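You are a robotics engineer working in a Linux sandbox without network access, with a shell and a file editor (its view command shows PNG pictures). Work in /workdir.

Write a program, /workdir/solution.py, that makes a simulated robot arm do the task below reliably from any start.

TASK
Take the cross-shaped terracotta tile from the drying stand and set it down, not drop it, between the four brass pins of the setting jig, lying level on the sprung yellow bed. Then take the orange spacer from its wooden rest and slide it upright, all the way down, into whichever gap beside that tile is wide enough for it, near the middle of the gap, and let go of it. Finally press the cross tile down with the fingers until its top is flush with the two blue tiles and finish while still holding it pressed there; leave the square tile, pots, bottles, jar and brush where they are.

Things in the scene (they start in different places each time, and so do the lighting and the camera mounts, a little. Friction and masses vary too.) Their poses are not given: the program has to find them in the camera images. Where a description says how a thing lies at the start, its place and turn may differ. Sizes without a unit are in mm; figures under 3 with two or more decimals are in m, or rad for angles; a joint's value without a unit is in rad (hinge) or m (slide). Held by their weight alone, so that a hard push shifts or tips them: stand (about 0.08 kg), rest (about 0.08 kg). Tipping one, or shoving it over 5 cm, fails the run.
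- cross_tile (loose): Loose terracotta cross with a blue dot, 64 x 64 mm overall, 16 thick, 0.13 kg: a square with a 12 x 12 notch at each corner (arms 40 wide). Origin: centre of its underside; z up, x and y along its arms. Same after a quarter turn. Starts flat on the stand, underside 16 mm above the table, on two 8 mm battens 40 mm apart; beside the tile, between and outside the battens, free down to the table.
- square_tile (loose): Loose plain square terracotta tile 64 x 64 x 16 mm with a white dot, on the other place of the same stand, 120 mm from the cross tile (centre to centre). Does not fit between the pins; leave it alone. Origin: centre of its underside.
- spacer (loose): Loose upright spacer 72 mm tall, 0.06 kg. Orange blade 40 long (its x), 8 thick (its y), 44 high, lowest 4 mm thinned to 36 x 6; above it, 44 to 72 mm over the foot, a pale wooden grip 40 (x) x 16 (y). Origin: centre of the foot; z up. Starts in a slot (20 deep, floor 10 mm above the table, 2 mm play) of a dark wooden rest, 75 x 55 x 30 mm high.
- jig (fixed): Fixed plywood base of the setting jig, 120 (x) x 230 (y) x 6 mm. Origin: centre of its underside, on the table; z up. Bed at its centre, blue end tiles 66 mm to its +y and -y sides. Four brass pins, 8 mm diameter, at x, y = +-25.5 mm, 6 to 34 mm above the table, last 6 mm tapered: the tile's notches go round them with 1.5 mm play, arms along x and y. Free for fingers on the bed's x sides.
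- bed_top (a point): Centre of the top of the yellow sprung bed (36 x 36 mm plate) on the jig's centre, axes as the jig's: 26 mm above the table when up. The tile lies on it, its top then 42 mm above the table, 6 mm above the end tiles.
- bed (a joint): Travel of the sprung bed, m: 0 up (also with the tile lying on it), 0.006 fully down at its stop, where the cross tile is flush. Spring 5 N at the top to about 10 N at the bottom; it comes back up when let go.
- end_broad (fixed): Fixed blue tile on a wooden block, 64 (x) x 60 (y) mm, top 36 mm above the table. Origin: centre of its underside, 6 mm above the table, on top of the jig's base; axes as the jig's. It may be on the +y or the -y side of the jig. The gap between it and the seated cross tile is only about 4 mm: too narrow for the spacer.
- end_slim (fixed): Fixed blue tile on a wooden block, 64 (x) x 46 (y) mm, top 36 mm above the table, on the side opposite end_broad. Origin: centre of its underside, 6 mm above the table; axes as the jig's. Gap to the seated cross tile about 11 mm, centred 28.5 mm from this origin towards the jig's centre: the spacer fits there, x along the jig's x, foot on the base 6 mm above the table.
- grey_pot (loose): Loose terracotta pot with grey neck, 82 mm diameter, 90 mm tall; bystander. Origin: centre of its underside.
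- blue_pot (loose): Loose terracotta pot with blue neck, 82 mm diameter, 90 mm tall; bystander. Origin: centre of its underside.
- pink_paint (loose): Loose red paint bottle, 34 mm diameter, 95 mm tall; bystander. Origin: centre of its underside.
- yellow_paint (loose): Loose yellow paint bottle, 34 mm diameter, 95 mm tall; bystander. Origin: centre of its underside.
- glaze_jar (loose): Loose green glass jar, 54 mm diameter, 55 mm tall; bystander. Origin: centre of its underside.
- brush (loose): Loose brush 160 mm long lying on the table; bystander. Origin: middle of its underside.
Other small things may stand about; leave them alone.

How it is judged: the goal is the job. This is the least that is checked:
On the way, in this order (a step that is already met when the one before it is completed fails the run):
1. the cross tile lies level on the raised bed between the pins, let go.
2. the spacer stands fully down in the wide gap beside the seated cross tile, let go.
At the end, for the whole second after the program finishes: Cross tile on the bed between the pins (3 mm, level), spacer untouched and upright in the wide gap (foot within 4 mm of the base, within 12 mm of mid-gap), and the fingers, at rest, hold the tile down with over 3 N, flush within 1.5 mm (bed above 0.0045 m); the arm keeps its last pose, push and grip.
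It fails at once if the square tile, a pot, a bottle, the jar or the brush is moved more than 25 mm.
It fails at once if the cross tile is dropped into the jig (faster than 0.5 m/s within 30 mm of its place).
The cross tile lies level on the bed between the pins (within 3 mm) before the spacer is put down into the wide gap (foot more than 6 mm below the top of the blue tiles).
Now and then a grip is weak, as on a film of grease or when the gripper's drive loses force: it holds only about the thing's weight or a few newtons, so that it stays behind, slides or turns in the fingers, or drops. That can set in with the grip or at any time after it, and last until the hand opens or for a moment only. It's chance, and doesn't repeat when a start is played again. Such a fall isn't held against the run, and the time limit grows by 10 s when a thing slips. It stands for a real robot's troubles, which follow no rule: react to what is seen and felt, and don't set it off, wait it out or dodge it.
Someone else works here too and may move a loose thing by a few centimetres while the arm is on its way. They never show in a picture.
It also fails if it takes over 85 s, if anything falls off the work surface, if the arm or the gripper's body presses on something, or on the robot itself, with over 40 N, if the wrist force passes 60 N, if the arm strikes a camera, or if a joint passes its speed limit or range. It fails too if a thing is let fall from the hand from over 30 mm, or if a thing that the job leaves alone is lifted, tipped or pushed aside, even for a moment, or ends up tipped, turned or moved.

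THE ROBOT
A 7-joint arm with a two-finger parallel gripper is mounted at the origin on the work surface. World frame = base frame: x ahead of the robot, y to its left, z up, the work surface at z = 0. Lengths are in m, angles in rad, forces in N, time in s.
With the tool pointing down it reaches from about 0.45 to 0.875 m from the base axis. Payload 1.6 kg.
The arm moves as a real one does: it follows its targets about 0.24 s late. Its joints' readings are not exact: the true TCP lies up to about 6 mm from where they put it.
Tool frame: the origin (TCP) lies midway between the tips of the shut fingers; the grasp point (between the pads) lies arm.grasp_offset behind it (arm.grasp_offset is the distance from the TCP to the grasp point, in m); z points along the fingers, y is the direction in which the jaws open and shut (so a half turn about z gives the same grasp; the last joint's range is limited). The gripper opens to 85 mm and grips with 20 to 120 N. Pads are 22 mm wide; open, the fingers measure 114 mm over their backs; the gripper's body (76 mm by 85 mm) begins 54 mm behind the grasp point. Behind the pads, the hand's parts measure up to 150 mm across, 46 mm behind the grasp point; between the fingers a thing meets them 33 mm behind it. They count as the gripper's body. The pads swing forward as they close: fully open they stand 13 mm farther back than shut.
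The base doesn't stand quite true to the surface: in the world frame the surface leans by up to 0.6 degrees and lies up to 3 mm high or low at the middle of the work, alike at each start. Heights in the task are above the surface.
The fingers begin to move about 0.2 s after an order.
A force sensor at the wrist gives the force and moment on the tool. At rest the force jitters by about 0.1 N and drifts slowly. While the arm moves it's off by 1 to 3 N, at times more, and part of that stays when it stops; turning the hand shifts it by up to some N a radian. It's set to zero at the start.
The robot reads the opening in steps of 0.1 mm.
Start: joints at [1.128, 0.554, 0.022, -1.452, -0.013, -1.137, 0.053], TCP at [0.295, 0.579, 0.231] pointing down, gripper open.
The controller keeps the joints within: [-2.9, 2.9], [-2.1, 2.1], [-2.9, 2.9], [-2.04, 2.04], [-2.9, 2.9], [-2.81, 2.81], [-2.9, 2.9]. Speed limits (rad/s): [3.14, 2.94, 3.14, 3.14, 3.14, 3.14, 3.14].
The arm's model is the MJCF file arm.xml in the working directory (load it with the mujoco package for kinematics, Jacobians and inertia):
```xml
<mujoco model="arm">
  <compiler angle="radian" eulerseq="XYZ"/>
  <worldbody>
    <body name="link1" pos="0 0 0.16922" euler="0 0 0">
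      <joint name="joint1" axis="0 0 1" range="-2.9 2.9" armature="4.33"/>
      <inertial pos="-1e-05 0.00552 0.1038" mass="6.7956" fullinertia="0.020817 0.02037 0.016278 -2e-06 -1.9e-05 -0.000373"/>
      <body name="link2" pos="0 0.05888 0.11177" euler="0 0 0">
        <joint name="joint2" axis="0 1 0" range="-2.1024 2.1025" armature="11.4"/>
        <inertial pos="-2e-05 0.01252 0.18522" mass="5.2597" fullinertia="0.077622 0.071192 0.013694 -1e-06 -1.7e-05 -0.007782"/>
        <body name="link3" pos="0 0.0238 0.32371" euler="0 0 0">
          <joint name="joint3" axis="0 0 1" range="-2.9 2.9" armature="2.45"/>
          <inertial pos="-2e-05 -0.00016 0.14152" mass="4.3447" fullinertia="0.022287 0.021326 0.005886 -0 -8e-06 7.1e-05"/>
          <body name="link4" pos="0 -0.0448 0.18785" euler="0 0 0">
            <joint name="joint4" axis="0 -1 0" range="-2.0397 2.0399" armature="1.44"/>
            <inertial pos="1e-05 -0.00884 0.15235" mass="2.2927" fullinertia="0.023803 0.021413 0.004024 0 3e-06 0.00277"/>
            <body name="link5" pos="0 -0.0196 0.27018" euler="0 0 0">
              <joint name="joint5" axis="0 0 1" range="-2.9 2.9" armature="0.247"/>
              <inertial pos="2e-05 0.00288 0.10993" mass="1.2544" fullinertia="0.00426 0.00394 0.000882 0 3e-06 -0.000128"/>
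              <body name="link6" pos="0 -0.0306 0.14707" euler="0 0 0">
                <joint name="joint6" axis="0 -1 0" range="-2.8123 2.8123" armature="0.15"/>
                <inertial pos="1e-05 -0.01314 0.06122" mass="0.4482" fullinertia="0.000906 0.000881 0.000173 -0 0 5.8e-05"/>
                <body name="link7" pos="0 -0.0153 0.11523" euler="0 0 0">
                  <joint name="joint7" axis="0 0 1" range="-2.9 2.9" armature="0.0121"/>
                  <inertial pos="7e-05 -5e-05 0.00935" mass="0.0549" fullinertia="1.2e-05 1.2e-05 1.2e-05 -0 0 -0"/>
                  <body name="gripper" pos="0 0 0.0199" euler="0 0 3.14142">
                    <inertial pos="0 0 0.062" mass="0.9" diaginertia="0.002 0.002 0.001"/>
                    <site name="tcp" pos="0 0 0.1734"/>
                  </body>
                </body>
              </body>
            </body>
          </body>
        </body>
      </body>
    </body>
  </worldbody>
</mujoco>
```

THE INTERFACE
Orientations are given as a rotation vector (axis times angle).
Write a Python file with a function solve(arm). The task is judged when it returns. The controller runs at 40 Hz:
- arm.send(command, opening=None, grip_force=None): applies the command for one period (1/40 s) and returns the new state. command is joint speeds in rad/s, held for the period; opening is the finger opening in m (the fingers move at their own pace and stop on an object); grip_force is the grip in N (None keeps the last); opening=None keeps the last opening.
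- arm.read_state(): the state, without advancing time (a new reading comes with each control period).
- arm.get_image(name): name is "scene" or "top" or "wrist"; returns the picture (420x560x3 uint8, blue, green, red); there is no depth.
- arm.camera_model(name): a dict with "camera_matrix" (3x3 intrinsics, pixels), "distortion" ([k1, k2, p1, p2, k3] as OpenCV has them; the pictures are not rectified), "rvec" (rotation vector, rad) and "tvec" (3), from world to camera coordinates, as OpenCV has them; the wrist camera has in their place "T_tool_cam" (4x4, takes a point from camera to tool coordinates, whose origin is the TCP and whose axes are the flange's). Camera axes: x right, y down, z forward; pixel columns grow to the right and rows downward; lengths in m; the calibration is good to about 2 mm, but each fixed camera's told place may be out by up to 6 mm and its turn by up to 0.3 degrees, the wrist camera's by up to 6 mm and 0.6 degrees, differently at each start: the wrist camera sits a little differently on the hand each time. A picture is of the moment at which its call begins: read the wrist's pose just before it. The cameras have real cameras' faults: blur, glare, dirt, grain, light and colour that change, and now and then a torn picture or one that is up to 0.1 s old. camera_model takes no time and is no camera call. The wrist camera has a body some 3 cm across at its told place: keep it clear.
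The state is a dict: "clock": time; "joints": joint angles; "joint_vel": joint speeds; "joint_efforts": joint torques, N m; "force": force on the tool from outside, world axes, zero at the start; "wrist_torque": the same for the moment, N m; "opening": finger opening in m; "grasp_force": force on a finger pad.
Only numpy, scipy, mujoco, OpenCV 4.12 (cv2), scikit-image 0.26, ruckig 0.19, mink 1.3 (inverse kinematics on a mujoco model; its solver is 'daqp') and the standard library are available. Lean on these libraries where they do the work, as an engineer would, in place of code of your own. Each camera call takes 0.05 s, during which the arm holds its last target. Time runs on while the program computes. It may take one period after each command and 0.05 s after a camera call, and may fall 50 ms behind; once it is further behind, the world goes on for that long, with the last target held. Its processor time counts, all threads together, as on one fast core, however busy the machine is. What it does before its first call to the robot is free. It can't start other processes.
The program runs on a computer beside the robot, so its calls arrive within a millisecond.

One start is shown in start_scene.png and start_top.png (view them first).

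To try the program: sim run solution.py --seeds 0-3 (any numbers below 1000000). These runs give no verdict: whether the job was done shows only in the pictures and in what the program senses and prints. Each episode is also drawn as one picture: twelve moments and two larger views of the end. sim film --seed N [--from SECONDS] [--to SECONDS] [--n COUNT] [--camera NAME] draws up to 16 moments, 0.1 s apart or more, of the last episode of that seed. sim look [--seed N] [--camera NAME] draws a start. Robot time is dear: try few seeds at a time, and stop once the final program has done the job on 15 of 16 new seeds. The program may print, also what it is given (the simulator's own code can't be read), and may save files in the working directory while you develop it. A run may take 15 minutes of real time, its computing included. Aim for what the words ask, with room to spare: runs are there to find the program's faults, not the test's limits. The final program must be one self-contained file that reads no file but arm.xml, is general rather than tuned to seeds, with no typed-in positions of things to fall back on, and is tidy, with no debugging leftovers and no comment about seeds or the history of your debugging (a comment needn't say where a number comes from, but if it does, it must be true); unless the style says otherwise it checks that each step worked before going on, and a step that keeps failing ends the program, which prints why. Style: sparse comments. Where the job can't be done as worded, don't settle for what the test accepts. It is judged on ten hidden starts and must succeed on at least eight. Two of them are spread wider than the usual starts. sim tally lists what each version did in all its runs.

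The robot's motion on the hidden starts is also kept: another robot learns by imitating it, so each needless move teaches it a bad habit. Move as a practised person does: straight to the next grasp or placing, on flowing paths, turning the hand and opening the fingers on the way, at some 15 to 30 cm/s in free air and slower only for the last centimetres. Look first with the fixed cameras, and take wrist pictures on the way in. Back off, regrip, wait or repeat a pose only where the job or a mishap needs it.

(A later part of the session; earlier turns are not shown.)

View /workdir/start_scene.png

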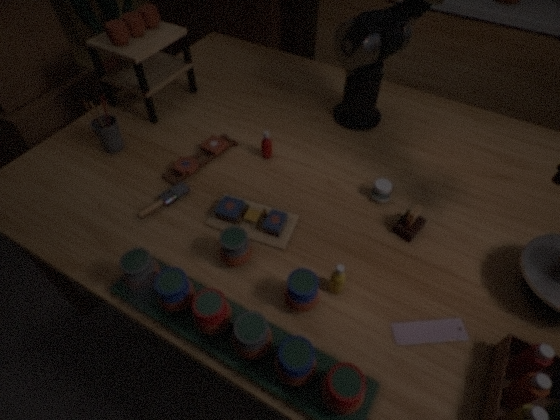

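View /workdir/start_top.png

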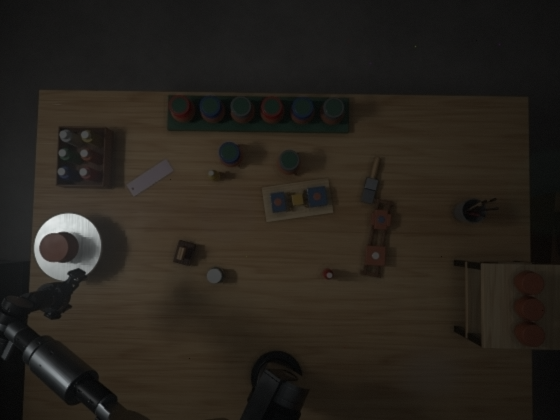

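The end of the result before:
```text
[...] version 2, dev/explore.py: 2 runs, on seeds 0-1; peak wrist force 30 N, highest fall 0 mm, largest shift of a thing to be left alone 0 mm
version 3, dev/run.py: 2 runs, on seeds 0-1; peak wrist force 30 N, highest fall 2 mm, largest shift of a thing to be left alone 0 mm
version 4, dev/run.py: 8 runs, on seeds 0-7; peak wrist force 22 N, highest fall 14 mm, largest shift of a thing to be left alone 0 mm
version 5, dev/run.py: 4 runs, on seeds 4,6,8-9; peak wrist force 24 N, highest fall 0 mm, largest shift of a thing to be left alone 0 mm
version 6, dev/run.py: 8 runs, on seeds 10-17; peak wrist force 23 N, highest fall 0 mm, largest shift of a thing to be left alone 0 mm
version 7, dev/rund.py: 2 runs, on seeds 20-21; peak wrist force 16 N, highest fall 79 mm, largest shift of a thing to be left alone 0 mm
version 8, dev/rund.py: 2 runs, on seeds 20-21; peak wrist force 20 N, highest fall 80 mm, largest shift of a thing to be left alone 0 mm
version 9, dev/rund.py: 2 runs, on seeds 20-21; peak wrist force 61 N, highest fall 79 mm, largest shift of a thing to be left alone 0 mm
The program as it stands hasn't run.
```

```bash
cd /workdir && sed -n '803,845p;1098,1130p' dev/main.py; cat dev/ov.py; grep -n -v "see SPACER\|match JIG\|see TILE" data/r23551131665.txt | awk '$2>19 && $2<27' | head -80; python dev/ov.py r23551131665 22 27 8
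```

```bash
cd /workdir && sim film --seed 21 --from 33 --to 44 --n 16
```

```text
    def see_jig(self, view, screens):
        """Follow the jig and the tile that lies in it."""
        jig, seat = self.jig, self.tile
        if jig.follow(view, screens + [(TILE, jig.pose @ seat.pose)], .02, 0):
            seen = jig.sightings[0][0]
            quality, pose = fit(view, TILE, seen @ seat.settled, seat.slack, screens)
            seat.add(quality, inv(seen) @ pose)

    def search(self, name, spot, shape):
        """Look round where a thing was last seen until `spot` finds it, helped by the top camera."""
        robot, last = self.robot, self.last_seen
        start = frame(last[:3, 3], (0, 0, heading(robot.hand)))

        def places():
            yield start
            score, pose = survey(self.top_view(), shape, np.eye(4), [start])
            log('survey', score, pose)
            if score > SURE_MATCH[shape]:
                yield frame(pose[:3, 3], (0, 0, heading(robot.hand)))
            for x in (-.09, .07):
                yield start @ frame((x, 0, 0))

        for place in places():
            place[:2, 3] *= max(1, .41 / polar(place)[0])
            robot.aim_up(CRUISE + .03)
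            while not (robot.up.arrived and robot.across.arrived) or norm(robot.velocity) > .02:
                if robot.set_point[2, 3] > CRUISE - .02:
                    robot.aim_across(place)
                robot.tick()
            if spot(frame((*place[:2, 3], self.jig.pose[2, 3])), *self.look()):
                return
        raise Failure(f'the {name} is nowhere to be seen in a pose from which it can be taken')

    def spot_tile(self, place, view, screens):
        flat = place @ frame((0, 0, 12 * MM))
        score, pose = best(islice(matches(view, TILE, flat, .14, TILE.yaws(flat, 10 * DEG), 3 * MM, screens), 3))
        quality, pose = best(fit(view, TILE, pose @ about(TILE.pivot, frame(rotvec=(*tilt, 0))), LOOSE, screens,
                                 (9, 9, 6, 3, 2)) for tilt in ((0, 0), (-.3, 0), (.3, 0), (0, -.3), (0, .3)))
        log('search', TILE, score, quality, pose)
        self.tile = Track(TILE, pose, LOOSE)
        return score > SURE_MATCH[TILE] and quality > GOOD_FIT

    def spot_spacer(self, place, view, screens):
            for _ in range(14):
                self.tick()
            force, travel = robot.state['force'][2] - zero, touched - robot.hand[2, 3]
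            log('pressing', force, travel / MM)
            if 12.5 < force < 30:
                if travel < 5 * MM:
                    break
                return
            z -= np.clip((18 - force) / 12, -1, 1) * MM
        raise Mishap('the tile does not go down flush')


def solve(arm):
    try:
        Job(arm).run()
        print('done: the tile is held flush')
    except Failure as failure:
        print(f'stopped: {failure}')
import sys,pickle;sys.path.insert(0,'dev')
from main import *
d=pickle.load(open('data/%s.pkl'%sys.argv[1],'rb'));t0,t1=map(float,sys.argv[2:4]);n=int(sys.argv[4]) if len(sys.argv)>4 else 6
c=Camera(d['m']);P=d['pics'];I=[i for i,p in enumerate(P) if t0<=p['t']<=t1];I=[I[k] for k in np.unique(np.linspace(0,len(I)-1,n).round().astype(int))]
W=[];z=1.5 if n<=6 else 1
for i in I:
    P[i]['im']=P[i]['im'] if P[i]['im'].ndim==3 else cv2.imdecode(P[i]['im'],1)
    p=P[i];nx=P[min(i+1,len(P)-1)];c.mount=p['mount'];v=c.view(p['im'],p['hand'])
    u=cv2.remap(p['im'],*c.maps,cv2.INTER_LINEAR);u=cv2.resize((255*(u/u.max())**.8).astype(np.uint8),None,fx=z,fy=z,interpolation=cv2.INTER_CUBIC)
    scr=[(fingers(p['op']),p['hand'])];po=dict(nx['poses'])
    if np.abs(po['tile'][:2,3]).max()<.02: po['tile']=po['jig']@po['tile']
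    if p['held'] is not None: po['tile' if p['hs']=='TILE' else 'spacer']=p['hand']@(nx['held'] if nx['held'] is not None else p['held'])
    for sh,k,col in((JIG,'jig',(0,255,0)),(TILE,'tile',(255,255,0)),(LOADED_REST,'rest',(0,255,0)),(globals()[nx['ss']],'spacer',(255,0,255))):
        for q in v.project(apply(po[k],visible_edges(v,sh,po[k],scr).point)): cv2.circle(u,tuple(((q+.5)*z-.5).round().astype(int)),1,col,-1)
    cv2.putText(u,'%.2f'%p['t'],(5,20),0,.7,(255,255,255),2);W.append(u)
k=2 if n<=6 else 3
while len(W)%k:W.append(W[0]*0)
cv2.imwrite('pics/f.png',np.vstack([np.hstack(W[i:i+k]) for i in range(0,len(W),k)]))
126: 21.26 gripped 0.039 30.927
131: 22.41 see JIG 0.845 [ 520.66  -16.84   -0.99   -0.03    0.05 -178.78]
134: 22.58 see JIG 1.000 [ 520.14  -16.92   -2.93   -0.     -0.04 -178.55]
137: 22.76 see JIG 0.951 [ 520.43  -16.07   -1.41   -0.12    0.07 -178.32]
140: 22.93 see JIG 0.933 [ 520.26  -16.2    -1.52   -0.38    0.07 -178.4 ]
143: 23.11 see JIG 0.910 [ 520.23  -16.48   -1.23   -0.21    0.07 -178.36]
146: 23.28 see JIG 0.945 [ 520.07  -16.85   -1.43   -0.1     0.13 -178.34]
149: 23.46 see JIG 0.935 [ 519.74  -17.34   -1.79   -0.07    0.04 -178.45]
152: 23.63 see JIG 0.853 [ 520.13  -17.91   -2.15   -0.02    0.   -178.06]
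155: 23.81 see JIG 0.952 [ 520.22  -18.22   -1.9    -0.     -0.   -178.14]
159: 23.98 see JIG 0 [ 520.06  -17.74   -1.84    0.      0.   -178.24]
162: 24.16 see JIG 0 [ 520.06  -17.74   -1.84    0.      0.   -178.24]
165: 24.33 see JIG 0 [ 520.06  -17.74   -1.84    0.      0.   -178.24]
168: 24.51 see JIG 0 [ 520.06  -17.74   -1.84    0.      0.   -178.24]
171: 24.68 see JIG 0 [ 520.06  -17.74   -1.84    0.      0.   -178.24]
174: 24.86 see JIG 0 [ 520.06  -17.74   -1.84    0.      0.   -178.24]
177: 25.03 see JIG 0 [ 520.06  -17.74   -1.84    0.      0.   -178.24]
180: 25.21 see JIG 0 [ 520.06  -17.74   -1.84    0.      0.   -178.24]
183: 25.38 see JIG 0 [ 520.06  -17.74   -1.84    0.      0.   -178.24]
186: 25.56 see JIG 0 [ 520.06  -17.74   -1.84    0.      0.   -178.24]
189: 25.73 see JIG 0 [ 520.06  -17.74   -1.84    0.      0.   -178.24]
192: 25.91 see JIG 0 [ 520.06  -17.74   -1.84    0.      0.   -178.24]
195: 26.08 see JIG 0 [ 520.06  -17.74   -1.84    0.      0.   -178.24]
198: 26.26 see JIG 0 [ 520.06  -17.74   -1.84    0.      0.   -178.24]
201: 26.43 see JIG 0 [ 520.06  -17.74   -1.84    0.      0.   -178.24]
204: 26.61 see JIG 0 [ 520.06  -17.74   -1.84    0.      0.   -178.24]
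207: 26.78 see JIG 0 [ 520.06  -17.74   -1.84    0.      0.   -178.24]
210: 26.96 see JIG 0 [ 520.06  -17.74   -1.84    0.      0.   -178.24]
```

```text
picture: /workdir/pics/part_1_21.png
```

View /workdir/pics/f.png

View /workdir/pics/part_1_21.png

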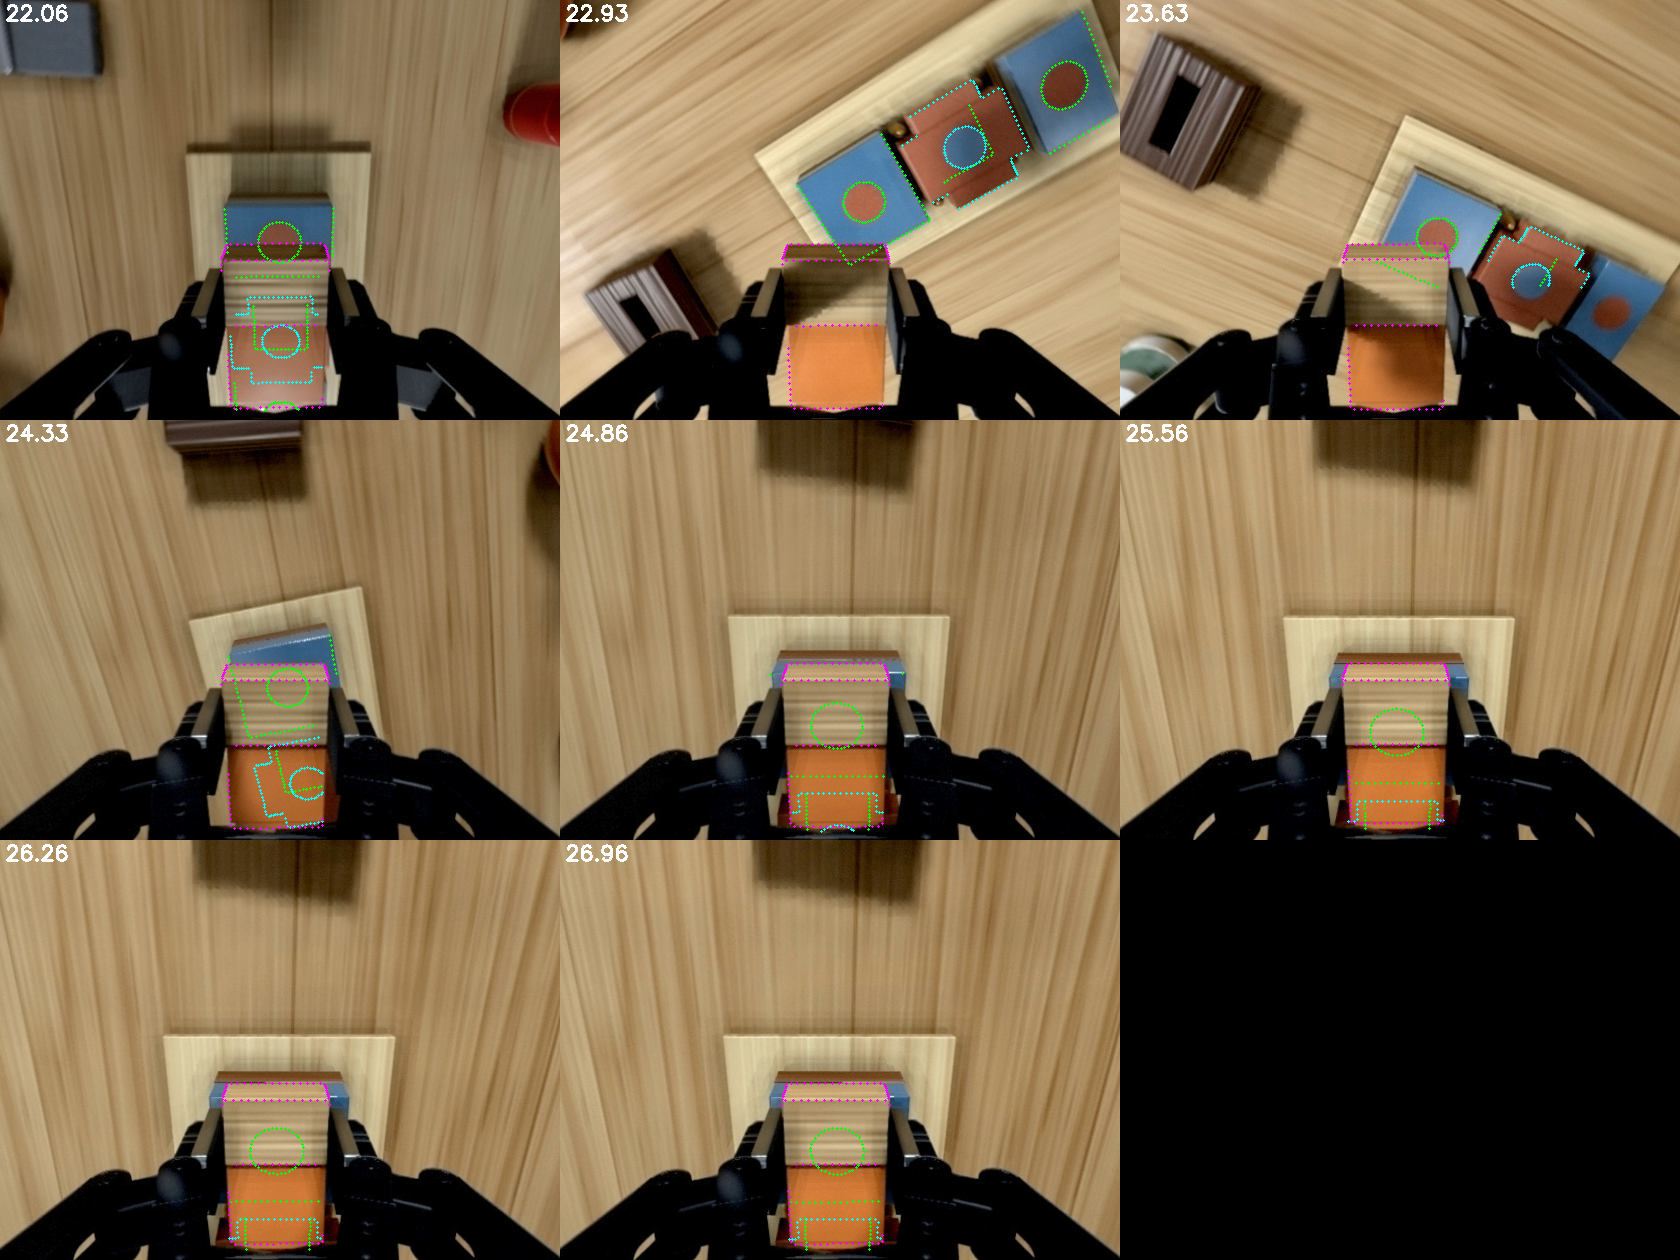

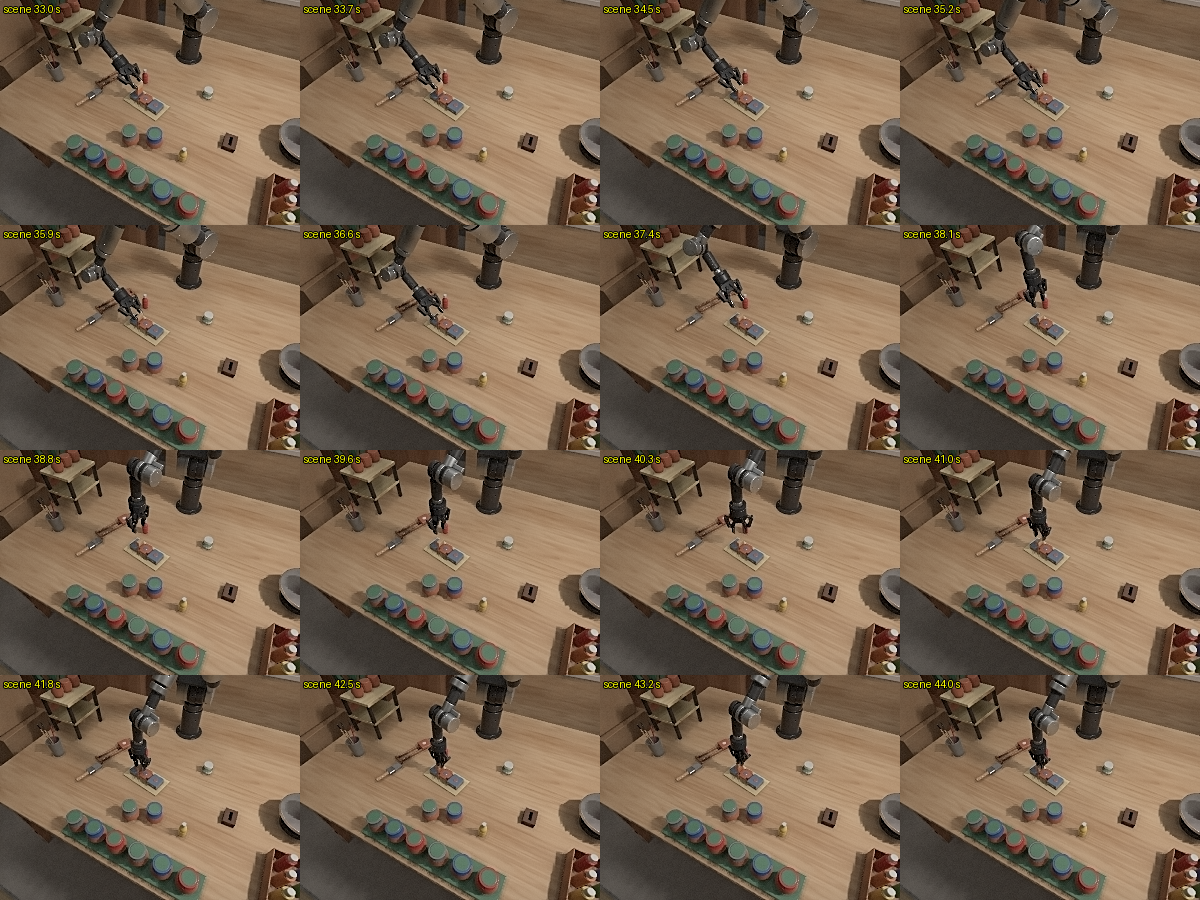

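```bash
cd /workdir && sim film --seed 21 --from 34.5 --to 44 --n 16 --camera wrist
```

```text
picture: /workdir/pics/part_2_21.png
```

View /workdir/pics/part_2_21.png

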